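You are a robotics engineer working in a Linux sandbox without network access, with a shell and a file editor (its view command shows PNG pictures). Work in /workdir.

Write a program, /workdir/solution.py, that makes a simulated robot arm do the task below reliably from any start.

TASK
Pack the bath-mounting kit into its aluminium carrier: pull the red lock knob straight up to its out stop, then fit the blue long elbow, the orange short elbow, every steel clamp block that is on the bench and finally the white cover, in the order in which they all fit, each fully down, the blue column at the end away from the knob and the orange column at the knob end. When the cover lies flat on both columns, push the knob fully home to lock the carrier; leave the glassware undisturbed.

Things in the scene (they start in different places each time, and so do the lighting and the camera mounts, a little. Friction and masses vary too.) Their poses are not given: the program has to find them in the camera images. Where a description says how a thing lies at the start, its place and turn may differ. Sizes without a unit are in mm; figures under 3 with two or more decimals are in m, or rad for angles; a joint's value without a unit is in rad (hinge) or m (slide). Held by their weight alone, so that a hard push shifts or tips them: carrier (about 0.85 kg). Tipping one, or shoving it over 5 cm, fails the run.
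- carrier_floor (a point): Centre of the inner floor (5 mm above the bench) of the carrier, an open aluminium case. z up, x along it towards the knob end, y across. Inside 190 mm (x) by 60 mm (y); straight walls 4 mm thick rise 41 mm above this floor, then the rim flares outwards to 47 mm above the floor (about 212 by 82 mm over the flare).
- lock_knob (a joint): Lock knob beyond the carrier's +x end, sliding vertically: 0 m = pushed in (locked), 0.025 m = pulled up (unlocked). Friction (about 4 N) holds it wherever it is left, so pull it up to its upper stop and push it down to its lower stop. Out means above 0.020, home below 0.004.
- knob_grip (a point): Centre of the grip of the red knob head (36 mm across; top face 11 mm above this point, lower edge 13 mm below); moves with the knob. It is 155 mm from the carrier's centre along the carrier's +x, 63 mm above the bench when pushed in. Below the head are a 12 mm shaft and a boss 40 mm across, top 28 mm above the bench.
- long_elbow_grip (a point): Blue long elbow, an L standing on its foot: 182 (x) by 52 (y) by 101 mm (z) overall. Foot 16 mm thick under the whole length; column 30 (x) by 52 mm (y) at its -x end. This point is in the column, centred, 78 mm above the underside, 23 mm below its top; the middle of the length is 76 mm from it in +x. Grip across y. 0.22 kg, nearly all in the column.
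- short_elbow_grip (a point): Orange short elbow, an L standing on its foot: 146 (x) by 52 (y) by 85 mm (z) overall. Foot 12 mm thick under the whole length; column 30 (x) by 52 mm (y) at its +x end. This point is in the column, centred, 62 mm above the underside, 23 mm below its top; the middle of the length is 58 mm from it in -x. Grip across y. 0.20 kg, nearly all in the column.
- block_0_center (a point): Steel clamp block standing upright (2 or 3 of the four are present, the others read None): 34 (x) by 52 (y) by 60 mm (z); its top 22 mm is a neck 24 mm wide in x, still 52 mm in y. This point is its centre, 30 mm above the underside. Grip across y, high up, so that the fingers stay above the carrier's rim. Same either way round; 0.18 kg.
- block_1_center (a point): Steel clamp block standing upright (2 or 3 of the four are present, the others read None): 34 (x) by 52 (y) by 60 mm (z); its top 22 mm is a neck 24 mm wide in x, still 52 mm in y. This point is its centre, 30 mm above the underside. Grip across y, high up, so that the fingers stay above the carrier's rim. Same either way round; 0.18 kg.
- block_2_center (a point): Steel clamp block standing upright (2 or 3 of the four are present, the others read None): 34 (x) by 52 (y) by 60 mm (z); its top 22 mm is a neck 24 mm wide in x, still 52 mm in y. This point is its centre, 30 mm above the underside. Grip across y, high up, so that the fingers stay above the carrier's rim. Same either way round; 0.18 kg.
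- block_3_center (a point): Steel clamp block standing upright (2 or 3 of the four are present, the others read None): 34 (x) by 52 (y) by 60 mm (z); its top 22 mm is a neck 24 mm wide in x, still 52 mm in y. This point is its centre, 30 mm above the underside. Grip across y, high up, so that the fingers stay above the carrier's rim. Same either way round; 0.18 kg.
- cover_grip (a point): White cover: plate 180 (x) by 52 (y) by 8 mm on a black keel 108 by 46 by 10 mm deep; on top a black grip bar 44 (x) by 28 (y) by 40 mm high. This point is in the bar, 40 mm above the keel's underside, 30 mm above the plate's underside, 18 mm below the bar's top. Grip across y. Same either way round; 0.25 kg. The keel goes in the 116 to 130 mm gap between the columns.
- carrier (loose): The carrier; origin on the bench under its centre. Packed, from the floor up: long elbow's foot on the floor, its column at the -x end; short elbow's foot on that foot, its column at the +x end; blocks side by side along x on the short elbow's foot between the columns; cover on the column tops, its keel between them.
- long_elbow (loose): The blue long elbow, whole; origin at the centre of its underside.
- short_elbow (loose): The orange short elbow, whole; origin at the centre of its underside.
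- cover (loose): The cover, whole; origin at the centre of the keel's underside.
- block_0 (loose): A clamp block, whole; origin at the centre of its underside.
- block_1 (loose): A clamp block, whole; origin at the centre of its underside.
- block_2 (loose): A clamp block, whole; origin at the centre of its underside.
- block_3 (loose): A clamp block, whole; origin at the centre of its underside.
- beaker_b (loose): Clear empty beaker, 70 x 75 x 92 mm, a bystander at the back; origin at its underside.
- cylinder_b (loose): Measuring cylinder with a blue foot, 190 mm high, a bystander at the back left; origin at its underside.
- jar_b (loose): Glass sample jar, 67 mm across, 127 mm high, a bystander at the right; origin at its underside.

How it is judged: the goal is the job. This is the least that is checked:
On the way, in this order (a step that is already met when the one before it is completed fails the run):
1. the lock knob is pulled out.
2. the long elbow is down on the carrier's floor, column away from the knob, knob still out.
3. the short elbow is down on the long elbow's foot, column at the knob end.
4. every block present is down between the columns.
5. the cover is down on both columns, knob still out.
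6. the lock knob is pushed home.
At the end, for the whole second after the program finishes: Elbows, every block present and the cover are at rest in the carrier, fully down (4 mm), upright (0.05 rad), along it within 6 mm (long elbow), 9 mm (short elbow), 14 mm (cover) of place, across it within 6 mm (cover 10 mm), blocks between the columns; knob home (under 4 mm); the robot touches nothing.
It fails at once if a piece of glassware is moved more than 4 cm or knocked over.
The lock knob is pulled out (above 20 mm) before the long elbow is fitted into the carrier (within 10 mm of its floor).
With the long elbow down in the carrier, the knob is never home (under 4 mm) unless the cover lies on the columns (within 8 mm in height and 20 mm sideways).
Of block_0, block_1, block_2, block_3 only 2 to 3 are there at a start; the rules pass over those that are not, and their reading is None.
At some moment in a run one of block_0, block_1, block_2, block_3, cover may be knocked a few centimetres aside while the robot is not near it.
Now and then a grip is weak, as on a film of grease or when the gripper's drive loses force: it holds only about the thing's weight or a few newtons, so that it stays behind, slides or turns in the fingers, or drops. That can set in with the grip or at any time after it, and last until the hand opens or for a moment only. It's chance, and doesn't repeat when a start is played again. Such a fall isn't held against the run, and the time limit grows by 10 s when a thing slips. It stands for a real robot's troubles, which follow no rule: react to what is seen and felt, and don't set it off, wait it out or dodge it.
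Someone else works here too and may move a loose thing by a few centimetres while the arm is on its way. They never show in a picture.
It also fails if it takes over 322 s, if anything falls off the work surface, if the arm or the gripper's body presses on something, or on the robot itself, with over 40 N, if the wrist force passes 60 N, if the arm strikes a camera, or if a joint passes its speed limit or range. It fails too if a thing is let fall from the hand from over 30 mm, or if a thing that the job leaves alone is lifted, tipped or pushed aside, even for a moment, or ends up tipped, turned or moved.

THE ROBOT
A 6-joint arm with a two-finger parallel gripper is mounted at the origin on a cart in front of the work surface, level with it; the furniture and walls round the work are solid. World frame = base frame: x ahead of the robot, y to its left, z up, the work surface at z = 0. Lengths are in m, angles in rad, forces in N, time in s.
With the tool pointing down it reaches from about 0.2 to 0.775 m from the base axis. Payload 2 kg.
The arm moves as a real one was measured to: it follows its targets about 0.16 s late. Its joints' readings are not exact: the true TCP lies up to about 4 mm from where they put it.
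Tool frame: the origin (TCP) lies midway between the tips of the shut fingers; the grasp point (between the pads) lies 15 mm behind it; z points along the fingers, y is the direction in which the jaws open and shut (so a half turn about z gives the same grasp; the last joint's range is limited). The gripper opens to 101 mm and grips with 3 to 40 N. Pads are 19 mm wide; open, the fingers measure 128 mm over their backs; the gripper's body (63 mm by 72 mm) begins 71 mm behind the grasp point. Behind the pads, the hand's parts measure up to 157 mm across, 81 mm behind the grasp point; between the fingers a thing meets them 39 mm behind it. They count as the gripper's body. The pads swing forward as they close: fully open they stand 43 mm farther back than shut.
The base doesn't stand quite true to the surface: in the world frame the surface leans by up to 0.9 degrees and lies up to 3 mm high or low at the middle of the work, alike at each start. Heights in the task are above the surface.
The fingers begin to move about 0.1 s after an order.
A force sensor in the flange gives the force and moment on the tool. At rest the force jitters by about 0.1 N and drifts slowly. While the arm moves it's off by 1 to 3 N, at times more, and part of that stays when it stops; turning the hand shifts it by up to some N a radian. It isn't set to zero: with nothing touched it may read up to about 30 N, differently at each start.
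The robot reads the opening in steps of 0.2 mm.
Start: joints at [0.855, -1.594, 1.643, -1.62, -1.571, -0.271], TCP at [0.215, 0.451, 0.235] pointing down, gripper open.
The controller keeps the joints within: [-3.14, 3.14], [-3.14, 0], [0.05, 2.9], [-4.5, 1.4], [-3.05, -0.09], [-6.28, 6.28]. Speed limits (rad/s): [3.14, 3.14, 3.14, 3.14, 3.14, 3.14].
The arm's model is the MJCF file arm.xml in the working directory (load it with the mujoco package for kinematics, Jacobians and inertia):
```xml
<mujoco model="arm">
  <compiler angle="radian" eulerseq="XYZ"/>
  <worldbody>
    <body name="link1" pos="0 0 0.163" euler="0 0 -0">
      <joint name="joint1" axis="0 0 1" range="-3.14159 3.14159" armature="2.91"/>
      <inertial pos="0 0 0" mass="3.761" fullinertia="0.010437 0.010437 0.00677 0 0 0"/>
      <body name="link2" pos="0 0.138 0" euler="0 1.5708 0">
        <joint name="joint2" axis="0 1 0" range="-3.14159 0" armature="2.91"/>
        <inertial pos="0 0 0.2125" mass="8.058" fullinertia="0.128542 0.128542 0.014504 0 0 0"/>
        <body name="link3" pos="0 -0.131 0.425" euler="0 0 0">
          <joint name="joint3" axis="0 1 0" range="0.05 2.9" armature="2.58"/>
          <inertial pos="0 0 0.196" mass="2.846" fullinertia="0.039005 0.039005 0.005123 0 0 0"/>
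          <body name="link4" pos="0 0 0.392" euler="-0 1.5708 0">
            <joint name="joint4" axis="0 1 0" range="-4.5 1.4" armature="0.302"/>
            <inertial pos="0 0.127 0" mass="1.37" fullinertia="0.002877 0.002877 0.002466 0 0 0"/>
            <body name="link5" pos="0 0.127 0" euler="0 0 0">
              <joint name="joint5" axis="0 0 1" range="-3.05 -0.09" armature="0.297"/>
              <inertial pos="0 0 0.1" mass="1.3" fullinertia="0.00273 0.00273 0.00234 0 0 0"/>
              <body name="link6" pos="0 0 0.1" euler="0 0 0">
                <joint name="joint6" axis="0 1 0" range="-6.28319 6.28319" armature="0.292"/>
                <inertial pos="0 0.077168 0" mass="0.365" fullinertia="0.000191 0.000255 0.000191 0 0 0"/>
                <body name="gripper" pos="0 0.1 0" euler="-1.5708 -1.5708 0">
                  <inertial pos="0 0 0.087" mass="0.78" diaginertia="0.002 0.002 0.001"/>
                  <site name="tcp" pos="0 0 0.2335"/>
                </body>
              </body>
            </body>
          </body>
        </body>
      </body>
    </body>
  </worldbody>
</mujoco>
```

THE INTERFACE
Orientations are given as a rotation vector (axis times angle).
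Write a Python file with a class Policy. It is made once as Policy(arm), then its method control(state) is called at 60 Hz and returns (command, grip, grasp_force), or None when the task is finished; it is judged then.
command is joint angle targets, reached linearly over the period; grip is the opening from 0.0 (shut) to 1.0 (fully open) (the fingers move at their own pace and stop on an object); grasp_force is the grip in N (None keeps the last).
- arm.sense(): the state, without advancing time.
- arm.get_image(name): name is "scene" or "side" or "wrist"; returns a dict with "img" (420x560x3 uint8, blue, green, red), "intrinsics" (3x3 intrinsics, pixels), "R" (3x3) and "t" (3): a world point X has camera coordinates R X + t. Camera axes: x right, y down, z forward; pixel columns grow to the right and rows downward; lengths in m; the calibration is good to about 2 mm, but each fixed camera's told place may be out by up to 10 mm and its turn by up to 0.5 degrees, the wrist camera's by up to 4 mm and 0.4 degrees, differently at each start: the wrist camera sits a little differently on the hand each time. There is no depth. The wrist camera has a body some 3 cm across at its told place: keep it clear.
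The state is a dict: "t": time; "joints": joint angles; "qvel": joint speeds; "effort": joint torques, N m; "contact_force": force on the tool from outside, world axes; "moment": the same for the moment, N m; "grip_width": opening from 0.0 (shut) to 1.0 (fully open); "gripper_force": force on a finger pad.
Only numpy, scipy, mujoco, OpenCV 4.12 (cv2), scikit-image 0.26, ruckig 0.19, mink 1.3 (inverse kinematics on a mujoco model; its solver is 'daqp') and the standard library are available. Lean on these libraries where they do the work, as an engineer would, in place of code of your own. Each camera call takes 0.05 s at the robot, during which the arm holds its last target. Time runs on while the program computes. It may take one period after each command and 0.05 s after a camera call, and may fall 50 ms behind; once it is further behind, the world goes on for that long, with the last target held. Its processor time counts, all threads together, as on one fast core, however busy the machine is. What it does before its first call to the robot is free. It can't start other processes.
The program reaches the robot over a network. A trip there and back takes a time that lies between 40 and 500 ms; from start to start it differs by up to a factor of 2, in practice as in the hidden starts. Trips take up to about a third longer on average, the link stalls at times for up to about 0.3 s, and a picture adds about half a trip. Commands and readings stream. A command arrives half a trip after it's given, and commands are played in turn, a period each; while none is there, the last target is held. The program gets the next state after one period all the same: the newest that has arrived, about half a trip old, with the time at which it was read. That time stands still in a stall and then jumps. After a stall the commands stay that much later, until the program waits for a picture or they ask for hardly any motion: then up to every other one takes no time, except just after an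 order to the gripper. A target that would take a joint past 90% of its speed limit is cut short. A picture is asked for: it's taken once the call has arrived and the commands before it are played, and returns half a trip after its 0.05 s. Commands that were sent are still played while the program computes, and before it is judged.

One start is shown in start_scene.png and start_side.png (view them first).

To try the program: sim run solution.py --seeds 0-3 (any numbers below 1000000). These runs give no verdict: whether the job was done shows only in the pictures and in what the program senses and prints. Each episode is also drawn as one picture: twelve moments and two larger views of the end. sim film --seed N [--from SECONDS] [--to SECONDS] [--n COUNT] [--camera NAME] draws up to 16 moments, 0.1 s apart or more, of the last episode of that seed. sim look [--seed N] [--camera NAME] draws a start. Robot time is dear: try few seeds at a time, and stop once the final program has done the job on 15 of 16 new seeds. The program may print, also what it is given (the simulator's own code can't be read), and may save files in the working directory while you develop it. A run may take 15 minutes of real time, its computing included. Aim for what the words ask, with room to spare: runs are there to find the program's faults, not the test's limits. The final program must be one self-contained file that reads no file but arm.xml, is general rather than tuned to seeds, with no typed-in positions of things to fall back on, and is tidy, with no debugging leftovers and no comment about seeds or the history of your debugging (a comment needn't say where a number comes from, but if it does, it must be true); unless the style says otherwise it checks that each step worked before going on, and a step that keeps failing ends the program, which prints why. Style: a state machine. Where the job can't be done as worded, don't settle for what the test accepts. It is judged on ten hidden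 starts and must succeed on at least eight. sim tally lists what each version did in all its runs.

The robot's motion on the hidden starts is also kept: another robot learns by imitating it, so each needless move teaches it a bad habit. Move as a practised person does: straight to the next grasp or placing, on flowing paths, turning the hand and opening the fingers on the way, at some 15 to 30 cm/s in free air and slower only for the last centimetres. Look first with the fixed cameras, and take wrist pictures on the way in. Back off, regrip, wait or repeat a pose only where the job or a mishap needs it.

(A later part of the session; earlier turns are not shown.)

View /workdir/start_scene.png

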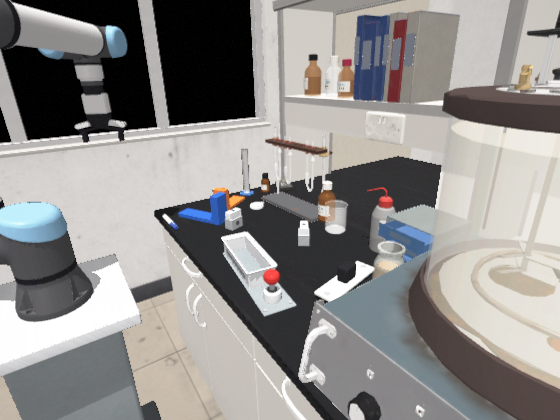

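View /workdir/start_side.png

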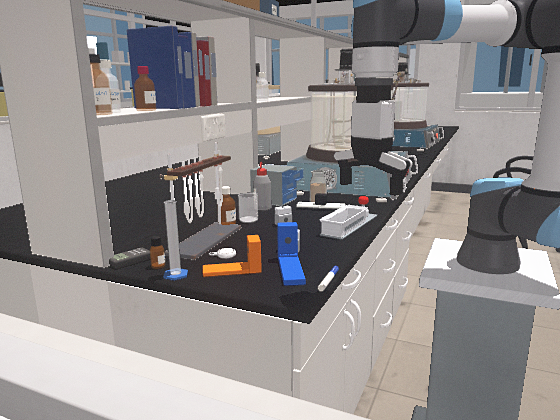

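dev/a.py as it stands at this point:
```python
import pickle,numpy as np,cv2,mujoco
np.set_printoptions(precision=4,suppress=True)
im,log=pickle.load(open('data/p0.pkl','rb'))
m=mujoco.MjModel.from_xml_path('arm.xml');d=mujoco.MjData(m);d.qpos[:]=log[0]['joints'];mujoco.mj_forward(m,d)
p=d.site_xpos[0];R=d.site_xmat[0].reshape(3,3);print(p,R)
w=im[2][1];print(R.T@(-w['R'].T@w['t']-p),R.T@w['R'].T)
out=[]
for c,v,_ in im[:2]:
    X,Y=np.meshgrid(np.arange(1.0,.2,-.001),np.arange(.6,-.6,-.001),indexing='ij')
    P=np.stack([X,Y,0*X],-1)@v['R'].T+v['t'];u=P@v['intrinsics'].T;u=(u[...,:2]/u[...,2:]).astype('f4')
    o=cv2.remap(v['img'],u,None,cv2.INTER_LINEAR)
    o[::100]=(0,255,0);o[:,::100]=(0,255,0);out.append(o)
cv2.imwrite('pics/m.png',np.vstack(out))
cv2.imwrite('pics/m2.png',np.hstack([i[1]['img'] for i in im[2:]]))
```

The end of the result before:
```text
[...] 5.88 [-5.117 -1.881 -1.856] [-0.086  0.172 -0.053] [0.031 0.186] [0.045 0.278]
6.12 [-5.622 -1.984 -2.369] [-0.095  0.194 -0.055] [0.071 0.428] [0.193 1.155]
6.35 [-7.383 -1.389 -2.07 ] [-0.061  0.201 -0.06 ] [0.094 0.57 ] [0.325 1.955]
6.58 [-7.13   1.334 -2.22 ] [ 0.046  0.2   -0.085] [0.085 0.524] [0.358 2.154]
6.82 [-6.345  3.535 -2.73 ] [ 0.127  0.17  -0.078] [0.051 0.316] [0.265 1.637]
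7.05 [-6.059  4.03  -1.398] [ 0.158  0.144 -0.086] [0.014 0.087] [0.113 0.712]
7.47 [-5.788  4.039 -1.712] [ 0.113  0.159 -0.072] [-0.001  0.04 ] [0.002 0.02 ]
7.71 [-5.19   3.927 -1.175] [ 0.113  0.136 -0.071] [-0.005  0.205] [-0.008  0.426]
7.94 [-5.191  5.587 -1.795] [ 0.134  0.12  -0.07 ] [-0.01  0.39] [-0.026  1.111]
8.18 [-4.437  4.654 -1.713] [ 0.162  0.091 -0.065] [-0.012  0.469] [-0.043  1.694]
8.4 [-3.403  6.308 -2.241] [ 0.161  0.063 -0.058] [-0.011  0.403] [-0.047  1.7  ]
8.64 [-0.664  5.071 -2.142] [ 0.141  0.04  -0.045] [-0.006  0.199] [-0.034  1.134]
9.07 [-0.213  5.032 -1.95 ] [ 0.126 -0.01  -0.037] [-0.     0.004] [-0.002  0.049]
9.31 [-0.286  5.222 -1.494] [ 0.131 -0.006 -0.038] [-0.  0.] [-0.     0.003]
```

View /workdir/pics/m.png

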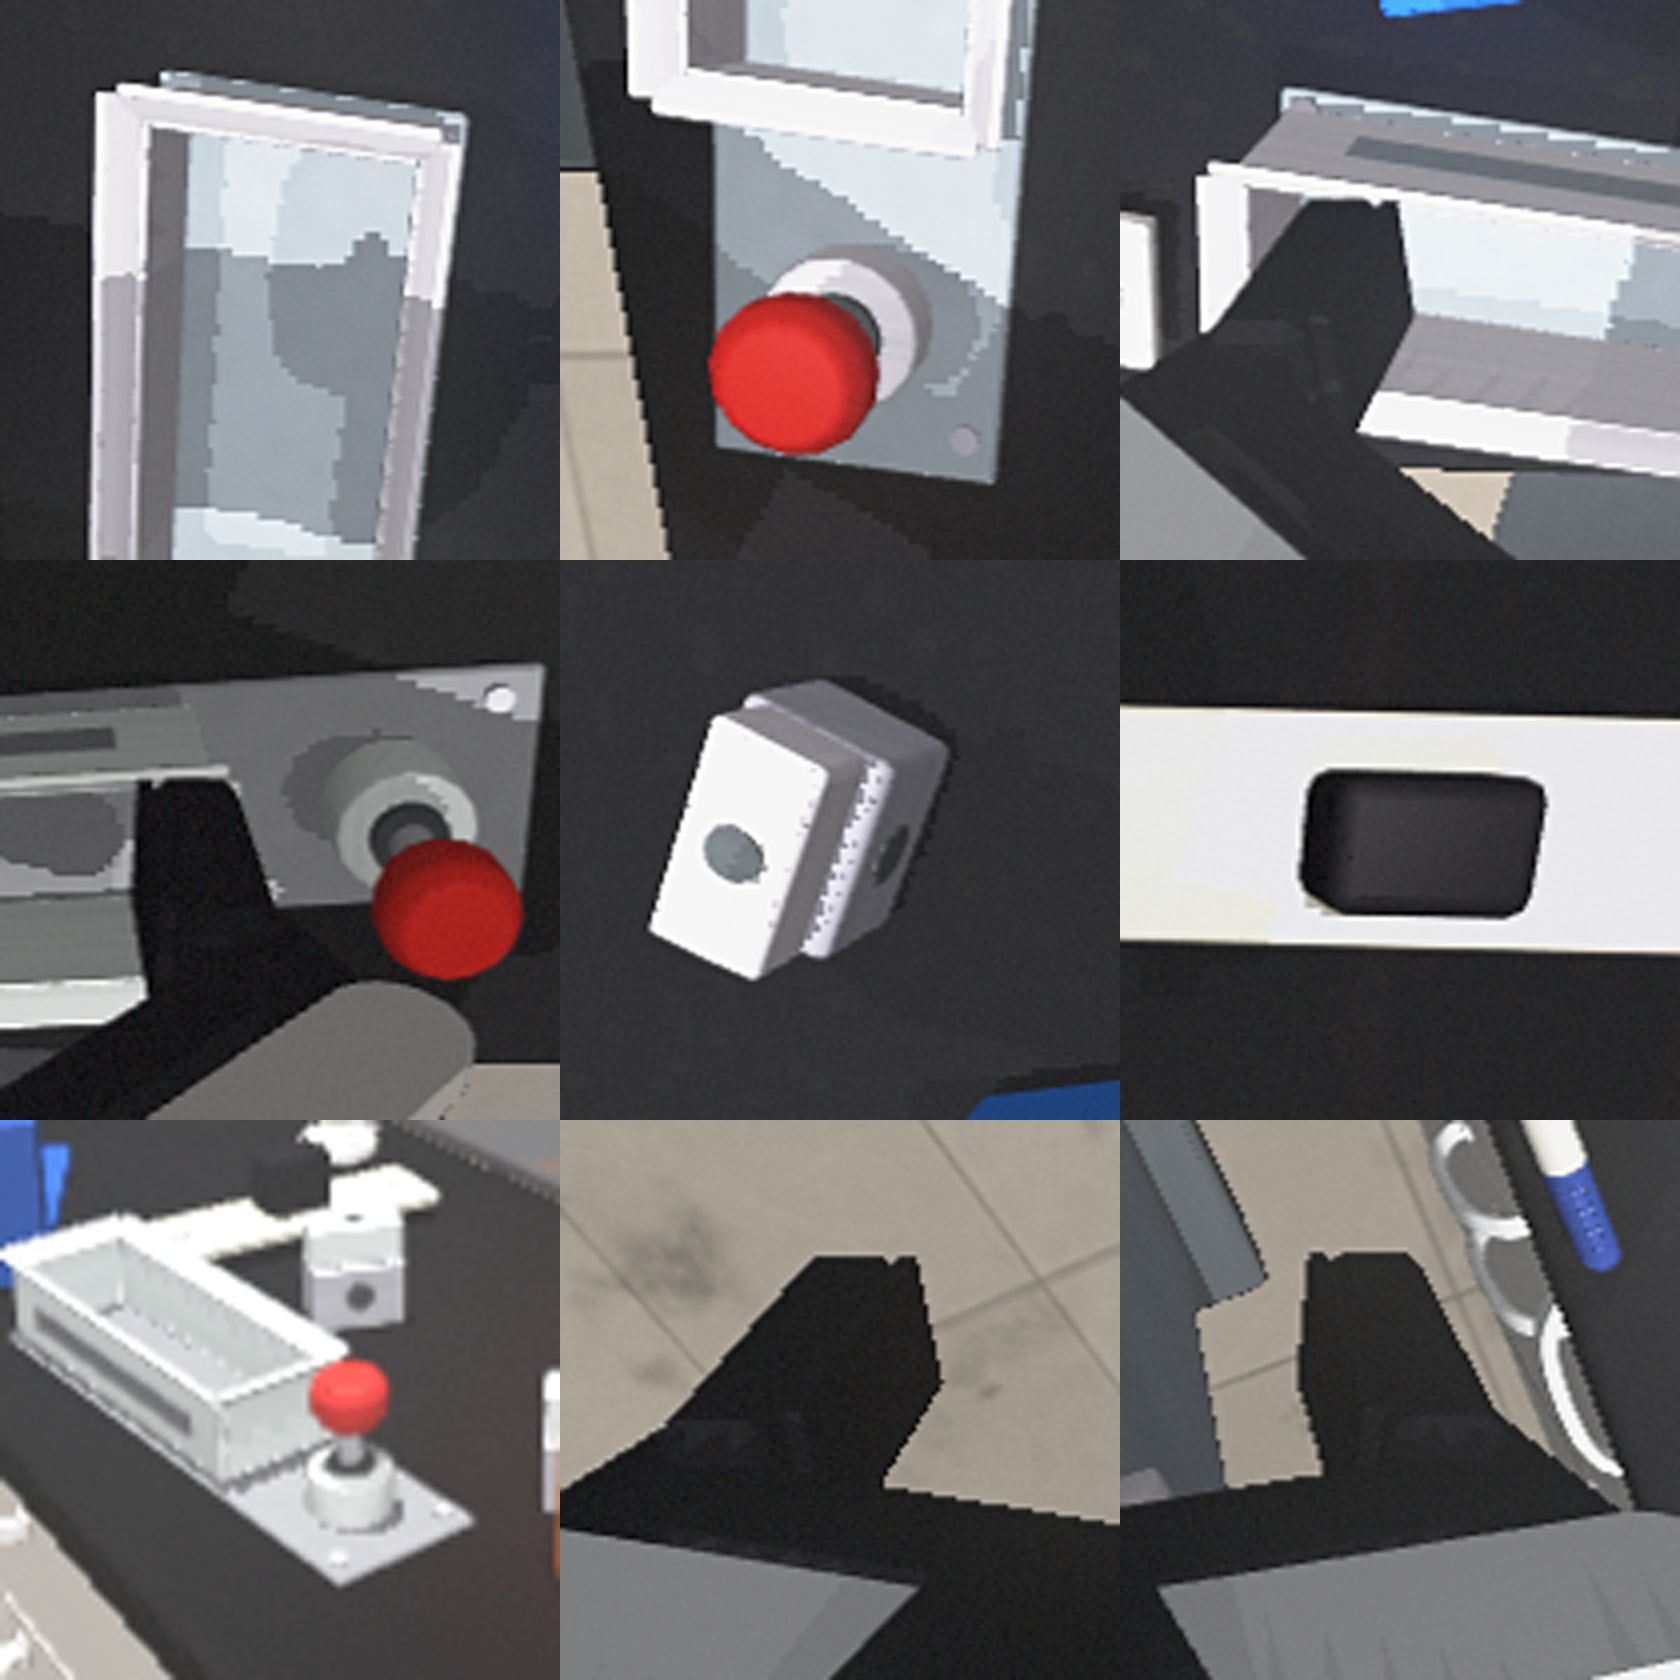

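```bash
cd /workdir; cat > dev/vision.py <<'E'
import itertools
from dataclasses import dataclass

import cv2
import mink
import mujoco
import numpy as np
import ruckig
from scipy.spatial.transform import Rotation

cv2.setNumThreads(1)
MM = 1e-3
DT = 1 / 60
UP = np.array([0.0, 0.0, 1.0])


# ---------------------------------------------------------------- geometry

def frame(origin=(0, 0, 0), yaw=0.0, pitch=0.0, roll=0.0):
    pose = np.eye(4)
    pose[:3, :3] = Rotation.from_euler("ZYX", [yaw, pitch, roll]).as_matrix()
    pose[:3, 3] = origin
    return pose


def apply(pose, points):
    return np.asarray(points) @ pose[:3, :3].T + pose[:3, 3]


def yaw_of(pose):
    return np.arctan2(pose[1, 0], pose[0, 0])


def tilt_of(pose):
    return np.arccos(np.clip(pose[2, 2], -1, 1))


def wrap(angle, period=2 * np.pi):
    return (angle + period / 2) % period - period / 2


def unit(v):
    return v / (np.linalg.norm(v, axis=-1, keepdims=True) + 1e-12)


inv = np.linalg.inv
norm = np.linalg.norm


class Shape:
    """A body made of boxes (x0, x1, y0, y1, z0, z1, edge radius), in mm.

    `boxes` have the colour `tint`; `black` boxes are black.
    """

    def __init__(self, tint, boxes, black=(), period=2 * np.pi, step=4 * MM):
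        rows = np.array([*boxes, *black], float) * MM
        self.tint, self.period = tint, period
        self.lo, self.hi = rows[:, 0:6:2], rows[:, 1:6:2]
        self.tinted = np.arange(len(rows)) < len(boxes)
        self.corners = np.array([list(itertools.product(*zip(lo, hi)))
                                 for lo, hi in zip(self.lo, self.hi)])
        self.centre = (self.lo.min(0) + self.hi.max(0)) / 2
        samples, axes = [], np.eye(3)
        for lo, hi, radius, tinted in zip(self.lo, self.hi, rows[:, 6], self.tinted):
            for a, sb, sc in itertools.product(range(3), (-1, 1), (-1, 1)):
                nb, nc = sb * axes[(a + 1) % 3], sc * axes[(a + 2) % 3]
                middle = (lo + hi) / 2 + (nb + nc) * ((hi - lo) / 2 - radius)
                length = hi[a] - lo[a] - 2 * radius - 2 * MM
                count = int(length / step)
                samples += [[*middle + axes[a] * length * ((i + 0.5) / count - 0.5),
                             *axes[a], *nb, *nc, radius, tinted] for i in range(count)]
        samples = np.array(samples)
        self.points, self.along, self.face_a, self.face_b = np.split(samples[:, :12], 4, 1)
        self.radius, self.edge_tinted = samples[:, 12:13], samples[:, 13] > 0

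    def hits(self, eye, points, margin=0.0):
        """Where each ray eye -> point enters each box (1 = at the point, inf = never)."""
        slope = 1 / ((points - eye)[:, None] + 1e-12)
        a, b = (self.lo - margin - eye) * slope, (self.hi + margin - eye) * slope
        enter, leave = np.minimum(a, b).max(2), np.maximum(a, b).min(2)
        return np.where((enter < leave) & (leave > 0), enter, np.inf)

    def outline(self, eye, pixel):
        """Outline points seen from `eye`, their outward normals and their contrast's sign."""
        ray = unit(self.points - eye)
        rim = (ray * self.face_a).sum(1) * (ray * self.face_b).sum(1) < 0
        out = unit(np.cross(self.along[rim], ray[rim]))
        out *= np.sign((out * (self.face_a + self.face_b)[rim]).sum(1, keepdims=True))
        points, tinted = self.points[rim] + out * self.radius[rim], self.edge_tinted[rim]
        near, far = (self.hits(eye, points + out * pixel * k) for k in (0.3, 2.5))
        either = np.minimum(near, far)
        keep = np.where(tinted, np.isinf(either[:, self.tinted]).all(1),
                        np.isfinite(far[:, self.tinted]).any(1)) & (either.min(1) > 1)
        return points[keep], out[keep], np.where(tinted[keep], 1.0, -1.0)


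def box(x0, x1, width, z0, z1, radius=1.0):
    return x0, x1, -width / 2, width / 2, z0, z1, radius


LONG = Shape("blue", [box(-91, 91, 52, 0, 16), box(-91, -61, 52, 16, 101)])
SHORT = Shape("orange", [box(-73, 73, 52, 0, 12), box(43, 73, 52, 12, 85)])
BLOCK = Shape("pale", [box(-17, 17, 52, 0, 38, 1.5), box(-12, 12, 52, 38, 60, 1.5)],
              period=np.pi, step=2.5 * MM)
COVER = Shape("pale", [box(-90, 90, 52, 10, 18)],
              [box(-22, 22, 28, 18, 58, 3), box(-54, 54, 46, 0, 10)], period=np.pi)
CARRIER = Shape("pale", [
    box(-103, 190, 76, 0, 5, 0.5),
    (-99, 99, 30, 34, 5, 46, 0), (-99, 99, -34, -30, 5, 46, 0),
    box(-99, -95, 68, 5, 46, 0), box(95, 99, 68, 5, 46, 0),
    (-102, 102, 35, 41, 48, 52, 1.5), (-102, 102, -41, -35, 48, 52, 1.5),
    box(-106, -100, 74, 48, 52, 1.5), box(100, 106, 74, 48, 52, 1.5)], step=5 * MM)
KNOB = Shape("red", [box(137, 173, 36, 5, 99)])

STROKE = 101 * MM


def pad_retreat(opening):
    """How far the pads stand behind their shut place: they swing on 55 mm links."""
    return 55 * MM * (0.998 - np.sqrt(1 - (0.058 + opening / (110 * MM)) ** 2))


def hand_hulls(opening):
    """Corner sets, in the tool frame, whose convex hulls enclose the hand."""
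    w, z = opening / 2 / MM, -pad_retreat(opening) / MM

    def ring(x, y0, y1, height):
        return list(itertools.product((-x, x), (y0, y1), (height,)))

    finger = [ring(7, w, w + 11, z) + ring(8, w, w + 15, z - 30),
              ring(8, w, w + 15, z - 22) + ring(13, w - 2, w + 27, z - 42),
              ring(15, w - 3, w + 28, z - 38) + ring(15, w - 3, w + 30, z - 58)
              + ring(15, 0, 34, -100)]
    body = ring(32, -32, 32, -92) + ring(36, -38, 38, -165)
    return [np.array(h) * (1, s, 1) * MM for h in finger for s in (-1, 1)] + [np.array(body) * MM]


# ------------------------------------------------------------------ vision

class View:
    """One picture with its calibration, and the part of it that the hand leaves free."""

    def __init__(self, picture, tool, opening):
        self.image = picture["img"].astype(np.float32)
        self.K, self.R = np.array(picture["intrinsics"]), np.array(picture["R"])
        self.eye = -self.R.T @ picture["t"]
        self.tool, self.opening = tool, opening
        self.cache = {}

    def project(self, points):
        p = (points - self.eye) @ (self.K @ self.R).T
        return p[..., :2] / np.maximum(p[..., 2:], 0.01)

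    def on_level(self, pixel, height):
        ray = self.R.T @ inv(self.K) @ [*pixel, 1]
        return self.eye + ray * (height - self.eye[2]) / ray[2]

    def pixel_size(self, point):
        return max((point - self.eye) @ self.R[2], 0.01) / self.K[0, 0]

    def paint(self, canvas, hulls, value, corner=(0, 0), scale=1.0):
        for hull in hulls:
            p = np.clip((self.project(hull) - corner) * scale, -4000, 4000)
            cv2.fillConvexPoly(canvas, cv2.convexHull(np.int32(p * 16)), value, shift=4)
        return canvas

    def free(self):
        if "free" not in self.cache:
            hand = [apply(self.tool, h) for h in hand_hulls(self.opening)]
            mask = self.paint(np.ones(self.image.shape[:2], np.float32), hand, 0)
            self.cache["free"] = cv2.erode(mask, np.ones((5, 5)))
        return self.cache["free"]

    def channel(self, tint):
        """An image that is bright where the colour is `tint`."""
        if tint not in self.cache:
            b, g, r = cv2.split(self.image)
            self.cache[tint] = {"blue": lambda: b - r, "orange": lambda: r - b,
                                "pale": lambda: np.minimum(np.minimum(b, g), r)}[tint]()
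        return self.cache[tint]

    def mask(self, tint):
        if (tint, "mask") not in self.cache:
            hsv = cv2.cvtColor(self.image.astype(np.uint8), cv2.COLOR_BGR2HSV)
            found = sum(cv2.inRange(hsv, lo, hi) for lo, hi in HSV_RANGES[tint])
            self.cache[tint, "mask"] = (found > 0).astype(np.float32)
        return self.cache[tint, "mask"]


HSV_RANGES = {
    "blue": [((98, 150, 60), (120, 255, 255))],
    "orange": [((8, 150, 100), (30, 255, 255))],
    "red": [((0, 140, 70), (6, 255, 255)), ((172, 140, 70), (180, 255, 255))],
    "pale": [((0, 0, 88), (180, 50, 255))],
}


def sample(image, pixels):
    grid = np.float32(pixels).reshape(len(pixels), -1, 2)
    return cv2.remap(image, grid, None, cv2.INTER_LINEAR).reshape(pixels.shape[:-1])


def find_edges(channel, pixels, normals, sign, reach):
    """Offset along each normal to the best step in `channel`, and whether there is one."""
    steps = np.arange(-reach - 1.5, reach + 1.6, 0.5)
    profile = sample(channel, pixels[:, None] + normals[:, None] * steps[:, None])
    profile = np.maximum(profile, 0)
    fall = (profile[:, :-4] - profile[:, 4:]) * sign[:, None]
    contrast = fall / (profile[:, :-4] + profile[:, 4:] + 30)
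    a, b, c = fall[:, :-2], fall[:, 1:-1], fall[:, 2:]
    steps, contrast = steps[3:-3], contrast[:, 1:-1]
    peak = (b >= a) & (b > c) & (contrast > 0.07)
    floor = np.where(sign[:, None] > 0, profile[:, 5:-1], profile[:, 1:-5])
    merit = peak * np.minimum(contrast, 0.25) / (floor + 30) / (1 + (steps / reach) ** 2)
    best = np.arange(len(pixels)), merit.argmax(1)
    shift = 0.25 * (a - c)[best] / np.minimum((a - 2 * b + c)[best], -1e-6)
    return steps[best[1]] + np.clip(shift, -0.5, 0.5), peak[best]


@dataclass
class Fit:
    pose: np.ndarray
    support: float = 0.0    # share of the visible outline that lies on an image edge
    seen: float = 0.0       # share of the outline that is visible


def visible_outline(view, shape, pose, others):
    """The outline's unhidden points: world points, world normals, signs, visible share."""
    pixel = view.pixel_size(apply(pose, shape.centre))
    points, out, sign = shape.outline(apply(inv(pose), view.eye), pixel)
    points, out = apply(pose, points), out @ pose[:3, :3].T
    if not len(points):
        return points, out, sign, 0.0
    uv = view.project(points)
    keep = (sample(view.free(), uv) > 0.9) & (uv > 3).all(1)
    keep &= (uv < np.array(view.image.shape[1::-1]) - 4).all(1)
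    for other, where in others:
        back = inv(where)
        keep &= other.hits(apply(back, view.eye), apply(back, points), 1.5 * MM).min(1) > 0.99
    return points[keep], out[keep], sign[keep], keep.mean()


def fit_outline(view, shape, pose, pivot, sigma, others=(), reaches=(10, 6, 3, 2), start=None):
    """Fit a shape's outline to the image edges.

    `pose` is the prior; `sigma` is its spread along and about the axes of the frame `pivot`.
    """
    state = np.zeros(6) if start is None else np.array(start, float)
    local, axes = inv(pivot) @ pose, pivot[:3, :3]
    prior = np.diag(1 / np.square(sigma))

    def moved():
        step = np.eye(4)
        step[:3, :3], step[:3, 3] = cv2.Rodrigues(state[3:])[0], state[:3]
        return pivot @ step @ local

    for reach in reaches:
        points, out, sign, seen = visible_outline(view, shape, moved(), others)
        if len(points) < 12:
            return Fit(pose)
        line = out @ view.R.T
        gain = view.K[0, 0] / ((points - view.eye) @ view.R[2]) / norm(line[:, :2], axis=1)
        offset, found = find_edges(view.channel(shape.tint), view.project(points),
                                   unit(line[:, :2]), sign, reach)
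        lever = points - apply(pivot, state[:3])
        jacobian = np.hstack([out @ axes, np.cross(lever, out) @ axes]) * gain[:, None]
        change = np.zeros(6)
        for scale in (reach / 2, reach / 3, reach / 4):
            weight = 0.5 * found / (1 + ((offset - jacobian @ change) / scale) ** 2) ** 2
            weighted = jacobian.T * weight
            change = np.linalg.solve(weighted @ jacobian + prior, weighted @ offset - prior @ state)
        state += change
    return Fit(moved(), np.mean(found & (abs(offset - jacobian @ change) < 1.1)), seen)


def match_silhouette(view, shape, base, radius, evidence, turn_step=0.2):
    """Best place and turn of a shape within `radius` of the pose `base`: (score, pose).

    `evidence` is +1 on the shape's colour, -1 off it and 0 where the picture can't tell.
    """
    centre = apply(base, shape.centre)
    pixel, middle = view.pixel_size(centre), view.project(centre)
    scale = min(1.0, pixel / (2.5 * MM))
    half = int(1.3 * norm(shape.corners - shape.centre, axis=2).max() / pixel * scale) + 3
    shifts = np.mgrid[-radius:radius:3 * MM, -radius:radius:3 * MM, 0:1].reshape(3, -1).T
    moves = (view.project(centre + shifts) - middle) * scale
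    span = np.minimum(abs(moves).max(0).astype(int) + 2, 150)
    corner = middle * scale - half - span
    patch = cv2.warpAffine(evidence, np.c_[np.eye(2) * scale, -corner], 2 * (half + span) + 1)
    best = 0.0, base
    if patch.max() <= 0:
        return best
    for turn in np.arange(0, shape.period, turn_step):
        pose = frame(centre, turn) @ frame(-centre) @ base
        body = np.zeros((2 * half + 1,) * 2, np.float32)
        corners = apply(pose, shape.corners)
        for i in np.argsort(corners[:, :, 2].mean(1)):
            view.paint(body, [corners[i]], float(shape.tinted[i]), middle - half / scale, scale)
        ring = cv2.dilate(body, np.ones((7, 7))) - body
        template = body / (2 * body.sum() + 1) - ring / (2 * ring.sum() + 1)
        scores = sample(cv2.matchTemplate(patch, template, cv2.TM_CCORR), moves + span)
        if scores.max() > best[0]:
            best = scores.max(), frame(shifts[scores.argmax()]) @ pose
    return best


def evidence_for(view, tint, others):
    """+1 on the colour, -1 off it, 0 on the hand and on other known things."""
    hulls = [hull for shape, pose in others for hull in apply(pose, shape.corners)]
    known = view.paint(view.free().copy(), hulls, 0)
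    return (2 * view.mask(tint) - 1) * known
E
cat > dev/t1.py <<'E'
import sys,pickle,time; sys.path.insert(0,'dev')
from vision import *
np.set_printoptions(precision=1,suppress=True,linewidth=160)
m=mujoco.MjModel.from_xml_path('arm.xml');d=mujoco.MjData(m)
def fk(q):
    d.qpos[:]=q;mujoco.mj_kinematics(m,d);T=np.eye(4);T[:3,3]=d.site_xpos[0];T[:3,:3]=d.site_xmat[0].reshape(3,3);return T
def cam(p):
    T=np.eye(4);T[:3,:3]=p['R'];T[:3,3]=p['t'];return inv(T)
def load(s):
    im,log=pickle.load(open(f'data/s{s}.pkl','rb'))
    T0=fk(log[0][0]['joints']);M=inv(T0)@cam(im[2][1])
    return [View(p,cam(p)@inv(M) if c=='wrist' else T0,st['grip_width']*STROKE) for c,p,st in im],M,im
def draw(o,v,sh,T,col=(0,255,0),k=1):
    for u in v.project(visible_outline(v,sh,T,())[0]): cv2.circle(o,np.int32(np.round((u+.5)*k-.5)),0 if k==1 else 1,col,-1)
if __name__=='__main__':
  res={};rows=[]
  for s in range(3,11):
    V,M,im=load(s);print('seed',s,M[:3,3]/MM,(inv(fk(im[-1][2]['joints']))@cam(im[-1][1]))[:3,3]/MM);O=[]
    for i,v in enumerate(V):
        if i<3: continue
        o=v.image.astype('u1');o[cv2.Canny(np.uint8(v.free()*255),1,1)>0]=(0,0,255)
        for n,sh in dict(C=CARRIER,L=LONG,S=SHORT,V=COVER,B=BLOCK).items():
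            t=time.time();ev=evidence_for(v,sh.tint,());got=[]
            for x in(.44,.54,.64):
                for y in np.arange(-.4,.45,.1):
                    sc,T=match_silhouette(v,sh,frame((x,y,0)),.055,ev)
                    if sc>.3:
                        sc,T=match_silhouette(v,sh,T,.02,ev,.1)
                        f=fit_outline(v,sh,T,frame(apply(T,sh.centre)),[.02,.02,.008,.01,.01,.3])
                        if f.support>.6 and f.seen>.45 and all(norm(f.pose[:3,3]-g[:3,3])>.02 for g in got):
                            got.append(f.pose);draw(o,v,sh,f.pose);res.setdefault(s,[]).append((n,i,f.pose,sc,f.support,f.seen,time.time()-t))
        O.append(o)
    if s in (4,8): rows+=[np.hstack(O[:3]),np.hstack(O[3:])]
    if s in (4,7,8):
      for n,i,T,sc,su,se,t in sorted(res[s],key=lambda r:(r[0],round(r[2][1,3],1))): print(n,i,T[:3,3]/MM,np.degrees([yaw_of(T),T[0,2],T[1,2]]),'%.2f %.2f %.2f t%.2f'%(sc,su,se,t))
  pickle.dump(res,open('data/res.pkl','wb'));cv2.imwrite('pics/m.png',np.vstack(rows))
E
python dev/t1.py
```

View /workdir/pics/m.png

```text
seed 3 [  92.8   17.5 -172.6] [  92.8   17.5 -172.6]
seed 4 [  92.8   17.5 -172.6] [  92.8   17.5 -172.6]
B 5 [ 607.6 -252.6    0.4] [129.3   0.1   0.1] 0.35 0.78 0.82 t0.25
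B 6 [ 612.8 -251.4    0. ] [94.3 -0.1 -0. ] 0.35 0.67 1.00 t0.23
B 5 [ 419.9 -151.7    0. ] [172.   0.  -0.] 0.52 0.62 1.00 t0.04
B 6 [609.9 -67.5  -1.4] [151.9  -0.   -0. ] 0.88 1.00 1.00 t0.18
B 5 [435.5 -46.8  -0. ] [171.7  -0.    0. ] 0.36 0.66 0.81 t0.09
B 4 [675.1 127.7  -0.1] [ 3.6 -0.  -0. ] 0.68 0.94 1.00 t0.31
B 7 [445.   70.6   0.5] [-98.2   0.1  -0. ] 0.45 0.90 0.81 t0.07
B 8 [444.5  70.1   0.4] [-99.4   0.   -0. ] 0.44 0.97 0.81 t0.06
B 3 [417.3 177.1  -0.1] [80.7  0.  -0. ] 0.66 0.69 1.00 t0.05
B 4 [421.8 168.5  -0.1] [171.3  -0.    0. ] 0.64 0.93 0.77 t0.10
B 3 [436.  301.1  -0. ] [81. -0.  0.] 0.65 0.87 1.00 t0.08
B 3 [712.1 359.7   1.1] [-92.9   0.    0. ] 0.64 0.60 1.00 t0.31
B 3 [385.9 454.4   0.1] [-89.  -0.  -0.] 0.29 0.72 0.52 t0.10
B 3 [483.  455.3   0. ] [-88.9  -0.   -0. ] 0.28 0.72 0.46 t0.19
C 8 [413.2 -53.6  -0. ] [81.7 -0.1  0. ] 0.68 0.87 0.61 t0.38
C 4 [420.7   1.5  -0. ] [-98.2  -0.    0. ] 0.65 0.94 0.56 t0.33
C 6 [425.   -1.5   8.4] [-98.6   0.    0.1] 0.47 0.94 0.75 t0.33
C 7 [415.  -42.7  -0. ] [81.8  0.1 -0. ] 0.68 0.77 0.68 t0.41
C 7 [421.9   5.2   0.2] [81.8  0.   0.1] 0.57 0.94 0.65 t0.57
C 8 [421.3   5.3   0.2] [81.9  0.   0.1] 0.53 0.97 0.66 t0.52
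L 4 [551.2  96.4  -4.3] [98.4 -0.1  0.1] 0.84 0.98 0.95 t0.62
L 6 [552.2  74.   -4.7] [98.5 -0.   0. ] 0.57 0.67 1.00 t0.48
L 6 [548.7  97.3  -4.6] [98.4 -0.2  0.1] 0.91 1.00 1.00 t0.58
L 6 [544.5 124.9  -5.4] [98.5  0.   0. ] 0.54 0.80 1.00 t0.68
L 7 [550.3  97.3   0.1] [98.7  0.   0. ] 0.50 1.00 0.71 t0.44
L 8 [550.4  97.3   0.1] [98.7  0.   0. ] 0.48 1.00 0.69 t0.44
V 6 [ 422.3 -106.    -0. ] [81.2 -0.  -0. ] 0.38 0.62 0.92 t0.10
V 4 [690.9  64.5  -0. ] [92.2  0.  -0. ] 0.36 0.62 1.00 t0.49
V 3 [425.5 230.   -3.8] [81.4 -0.1  0. ] 0.78 1.00 1.00 t0.13
seed 5 [  92.8   17.5 -172.6] [  92.8   17.5 -172.6]
seed 6 [  92.8   17.5 -172.6] [  92.8   17.5 -172.6]
seed 7 [  92.8   17.5 -172.6] [  92.8   17.5 -172.6]
B 5 [ 697.5 -147.9    1.8] [70.5  0.   0.1] 0.90 0.97 1.00 t0.27
B 4 [639.4  33.4   3.4] [-35.9   0.    0.1] 0.86 1.00 1.00 t0.35
B 6 [637.5  36.2   0.6] [-37.1  -0.    0. ] 0.83 1.00 1.00 t0.27
B 7 [643.2  39.3  -2.5] [142.9  -0.    0. ] 0.81 0.89 1.00 t0.30
B 8 [643.2  39.2  -2.2] [143.1  -0.1   0. ] 0.79 0.84 0.95 t0.28
B 6 [485.  161.5  -0.5] [-58.1  -0.1  -0. ] 0.75 0.66 1.00 t0.11
B 3 [398.  453.9   0. ] [91.1  0.  -0. ] 0.29 0.72 0.52 t0.11
B 3 [649.4 456.    2. ] [89.5 -0.  -0. ] 0.28 0.74 0.60 t0.37
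C 4 [470.6 -59.5  -2.3] [-95.3  -0.    0. ] 0.52 0.93 0.47 t0.31
C 5 [ 461.6 -116.7   -0. ] [83.4 -0.  -0. ] 0.49 0.66 0.45 t0.61
C 6 [468.1 -77.3   3.9] [-95.7   0.    0. ] 0.61 0.67 1.00 t0.31
C 6 [470.6 -55.6   4.9] [-95.6   0.1   0.1] 0.72 0.81 1.00 t0.49
C 7 [469.4 -86.4  -1.8] [-95.2   0.    0.1] 0.43 0.94 0.58 t0.27
C 7 [472.5 -53.1  -2.5] [-95.2   0.    0.1] 0.63 0.98 0.66 t0.42
C 8 [469.6 -86.4  -2.1] [-95.1   0.    0.1] 0.42 0.94 0.58 t0.28
C 8 [472.5 -53.4  -2.4] [-95.1   0.    0.2] 0.63 0.98 0.66 t0.45
C 4 [473.1 -33.4  -2.2] [-95.3   0.    0. ] 0.44 0.63 0.53 t0.47
C 6 [472.9 -33.3   5.2] [-95.6   0.1   0.1] 0.67 0.72 1.00 t0.66
C 7 [475.7 -17.2  -2.7] [84.8  0.   0.1] 0.54 0.74 0.74 t0.72
C 8 [475.8 -17.2  -2.9] [84.9  0.   0.1] 0.53 0.74 0.74 t0.78
L 6 [ 435.3 -387.7    0.4] [-120.7    0.    -0. ] 0.46 0.76 0.51 t0.10
S 3 [569.1 306.    0.1] [20.7  0.1  0.1] 0.88 0.99 1.00 t0.28
V 6 [ 473.7 -166.4    0.4] [84.3  0.   0. ] 0.43 0.70 1.00 t0.11
V 6 [485.8 -27.7  -4.2] [84.6 -0.   0. ] 0.40 0.60 1.00 t0.20
V 3 [513.1 115.9  -1.2] [-60.6  -0.    0. ] 0.37 0.61 0.45 t0.32
V 3 [457.2 217.3   1.9] [119.   -0.2   0.1] 0.80 1.00 0.99 t0.13
V 6 [451.1 223.9   1. ] [-60.8   0.1   0.1] 0.65 0.98 0.81 t0.29
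seed 8 [  92.8   17.5 -172.6] [  92.8   17.5 -172.6]
B 5 [ 547.8 -225.7   -0.1] [-128.1   -0.    -0. ] 0.66 1.00 1.00 t0.13
B 6 [ 537.2 -225.     1.1] [-126.8    0.    -0. ] 0.73 0.92 1.00 t0.16
B 3 [694.5 -96.6  -0.3] [ 0.1 -0.  -0. ] 0.74 0.92 0.70 t0.22
B 4 [441.2 -71.2   3.2] [-83.6   0.    0. ] 0.38 0.94 0.61 t0.04
B 5 [692.4 -83.9   5.9] [-178.9   -0.     0.1] 0.86 0.95 1.00 t0.23
B 7 [684.4 -80.5  -0.1] [18.   0.  -0.1] 0.54 0.84 1.00 t0.20
B 8 [689.9 -79.8   1.7] [10.2 -0.   0. ] 0.54 0.90 0.73 t0.20
B 6 [543.3   8.5  -1.7] [70.5  0.   0. ] 0.82 0.91 1.00 t0.23
B 7 [546.8   8.9  -0. ] [70.8 -0.   0. ] 0.83 0.64 1.00 t0.15
B 8 [547.    9.7   0.1] [71.3 -0.   0. ] 0.84 0.78 1.00 t0.15
B 3 [500.7 131.2  -1.7] [173.8  -0.   -0. ] 0.40 0.65 0.53 t0.04
B 4 [401.2  67.3   0. ] [95.9 -0.   0. ] 0.45 0.62 1.00 t0.07
B 4 [435.8  61.8  -0.1] [-173.8   -0.    -0. ] 0.55 1.00 1.00 t0.09
B 4 [498.  120.8   0.3] [-1.3 -0.   0.1] 0.58 0.69 1.00 t0.18
B 4 [628.1 117.9  -0. ] [-1.5  0.   0.1] 0.76 0.82 1.00 t0.28
B 3 [392.  454.2   0.1] [-90.5  -0.   -0. ] 0.30 0.72 0.52 t0.09
B 3 [483.  454.5   0. ] [89.5  0.  -0. ] 0.29 0.69 0.48 t0.17
C 5 [ 431.8 -103.7    0. ] [-84.2   0.    0. ] 0.53 0.65 0.93 t0.27
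C 4 [422.8 -17.    0.2] [-84.1  -0.    0. ] 0.50 1.00 0.55 t0.32
C 5 [423.9 -21.8   8.3] [-84.2   0.1   0.1] 0.47 0.98 0.66 t0.58
C 6 [426.  -17.9  11.8] [-84.7   0.    0.1] 0.44 0.96 0.79 t0.42
C 7 [422.  -10.3   1.5] [-84.  -0.   0.] 0.61 0.80 0.68 t0.45
C 7 [426.1 -47.4  -2.8] [95.9 -0.   0. ] 0.65 0.70 0.76 t0.60
C 8 [422.4 -10.4  -2.7] [-84.    0.    0.1] 0.60 0.79 0.75 t0.43
L 3 [437.2 224.4  -1.7] [62.1 -0.4  0.2] 0.80 0.99 0.96 t0.29
S 6 [ 543.  -312.5    1.3] [159.7  -0.2   0.1] 0.68 0.98 0.69 t0.45
V 6 [ 578.9 -277.2    0.8] [-36.7   0.   -0. ] 0.34 0.70 1.00 t0.75
V 5 [ 700.5 -146.7    0. ] [94.2 -0.   0. ] 0.37 0.62 1.00 t0.51
V 6 [ 446.4 -116.2   -0.2] [-84.8   0.    0. ] 0.37 0.80 0.91 t0.17
V 3 [571.4 118.5   5.5] [178.4  -0.1  -0. ] 0.39 1.00 0.49 t0.22
V 4 [570.6 119.2   0.3] [178.6  -0.1   0. ] 0.80 1.00 1.00 t0.38
V 6 [569.3 119.2   2.6] [178.7  -0.   -0. ] 0.82 0.95 1.00 t0.59
seed 9 [  92.8   17.5 -172.6] [  92.8   17.5 -172.6]
seed 10 [  92.8   17.5 -172.6] [  92.8   17.5 -172.6]
```

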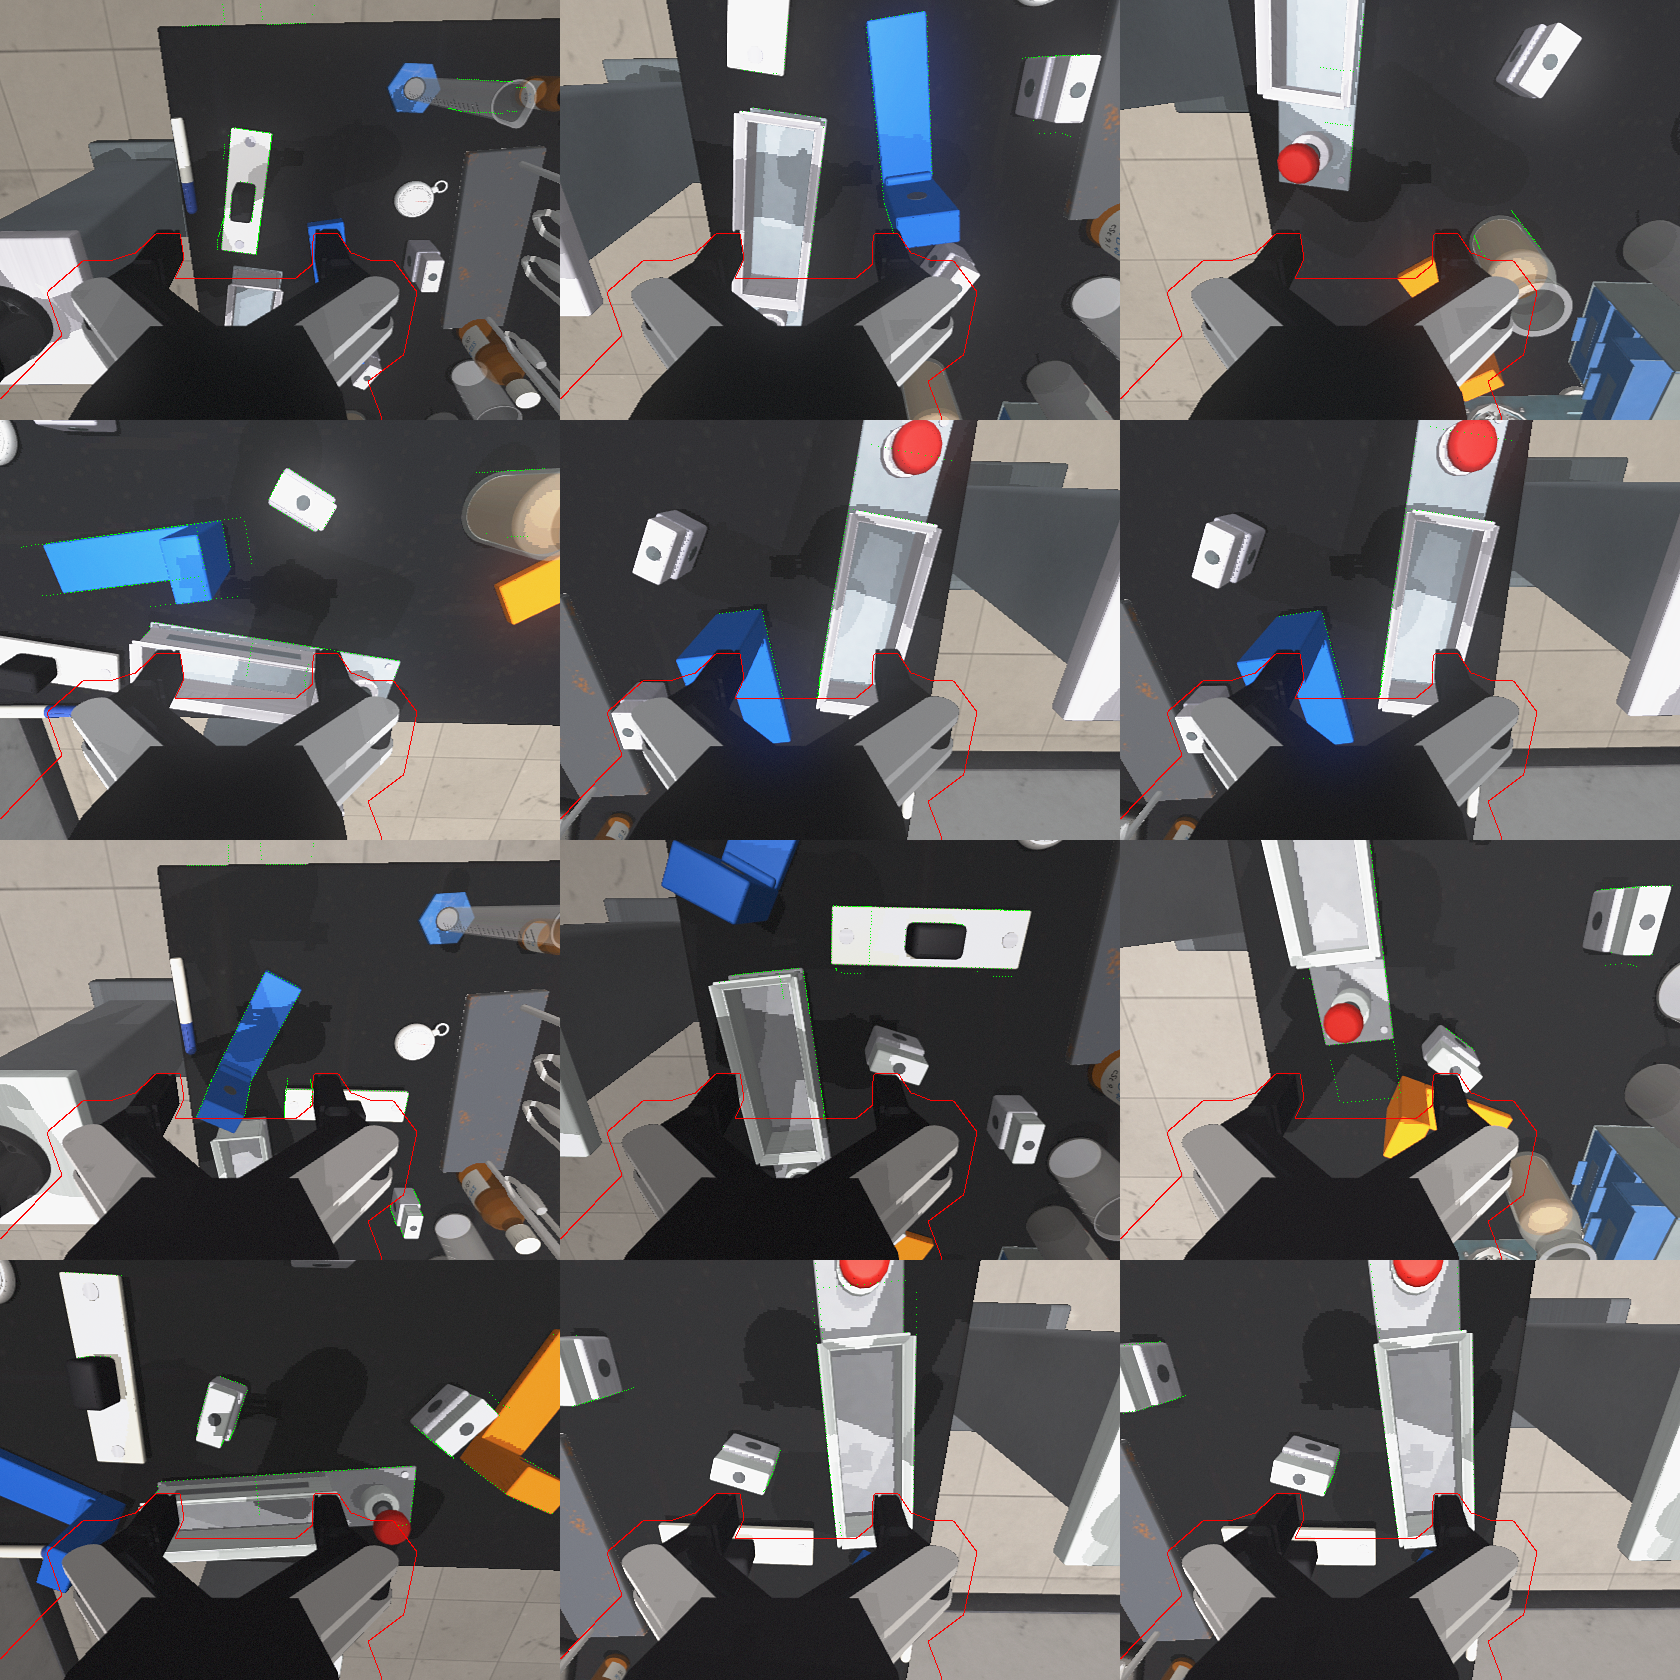

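```bash
cd /workdir; python - <<'E'
s=open('dev/vision.py').read()
s=s.replace("self.hits(eye, points + out * pixel * k) for k in (0.3, 2.5))","self.hits(eye, points + out * pixel * k, -0.3 * self.rounding)\n                     for k in (0.3, 2.5))")
s=s.replace("self.lo, self.hi = rows[:, 0:6:2], rows[:, 1:6:2]","self.lo, self.hi, self.rounding = rows[:, 0:6:2], rows[:, 1:6:2], rows[:, 6:]")
a=s.index("    finger = [ring");b=s.index("    return [np.array(h) *")
s=s[:a]+'''    finger = [ring(10, w, w + 12, z) + ring(10, w, w + 15, z - 30),
              ring(8, w, w + 15, z - 22) + ring(8, w - 6, w + 22, z - 40),
              ring(13, w - 3, w + 22, z - 34) + ring(13, w - 3, w + 24, z - 50)
              + ring(13, 10, 30, -100),
              ring(6, w - 6, w, z - 32) + ring(6, 0, 10, -90)]
    body = ring(18, -30, 30, -92) + ring(32, -36, 36, -165)
'''+s[b:]
s=s.replace('''"pale": lambda: np.minimum(np.minimum(b, g), r)}''','''"pale": lambda: np.minimum(np.minimum(b, g), r),
                                "black": lambda: 255 - g}''')
s=s.replace('''def hand_hulls''','''def fingertips(opening):
    w, z = opening / 2 / MM, -pad_retreat(opening) / MM
    return Shape("black", [(-9.5, 9.5, w, w + 12, z - 12, z, 0),
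                           (-9.5, 9.5, -w - 12, -w, z - 12, z, 0)], step=0.7 * MM)


def hand_hulls''')
open('dev/vision.py','w').write(s)
E
cat > dev/t2.py <<'E'
from t1 import *
O=[];A=[]
for s in range(3,11):
    V,M,im=load(s);v=V[2];sh=fingertips(v.opening)
    f=fit_outline(v,sh,v.tool,v.tool,[.004]*3+[1e-5]*3,reaches=(14,8,4,2,2));A.append((inv(v.tool)@f.pose)[:3,3]/MM)
    print(s,A[-1],f.support,f.seen)
    v.cache['free']=np.ones((420,560),'f4')
    f=fit_outline(v,sh,v.tool,v.tool,[.004]*3+[1e-5]*3,reaches=(14,8,4,2,2));A[-1]=((inv(v.tool)@f.pose)[:3,3]/MM)
    print(s,A[-1],f.support,f.seen)
    o=cv2.resize(v.image.astype('u1'),None,fx=2,fy=2);draw(o,v,sh,f.pose,k=2);O.append(o[460:660,120:900])
print(np.mean(A,0))
cv2.imwrite('pics/m.png',np.vstack([np.hstack(O[i:i+2]) for i in (0,2,4,6)]))
E
python dev/t2.py
```

View /workdir/pics/m.png

```text
3 [0. 0. 0.] 0.0 0.0
3 [ 0.4  0.1 -1.8] 0.5625 1.0
4 [0. 0. 0.] 0.0 0.0
4 [0.  0.1 3.1] 0.5673076923076923 1.0
5 [ 0. -0.  0.] 0.0 0.0
5 [2.4 1.  2.1] 0.5721153846153846 1.0
6 [0. 0. 0.] 0.0 0.0
6 [ 0.1  1.2 -2.9] 0.5673076923076923 1.0
7 [-0. -0.  0.] 0.0 0.0
7 [-0.3 -1.  -0.9] 0.5625 1.0
8 [ 0. -0.  0.] 0.0 0.0
8 [-0.7 -1.3 -0.8] 0.5480769230769231 1.0
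9 [0. 0. 0.] 0.0 0.0
9 [-0.1  1.6 -1. ] 0.5625 1.0
10 [0. 0. 0.] 0.0 0.0
10 [-2.8 -2.5  1.4] 0.5673076923076923 1.0
[-0.1 -0.1 -0.1]
```

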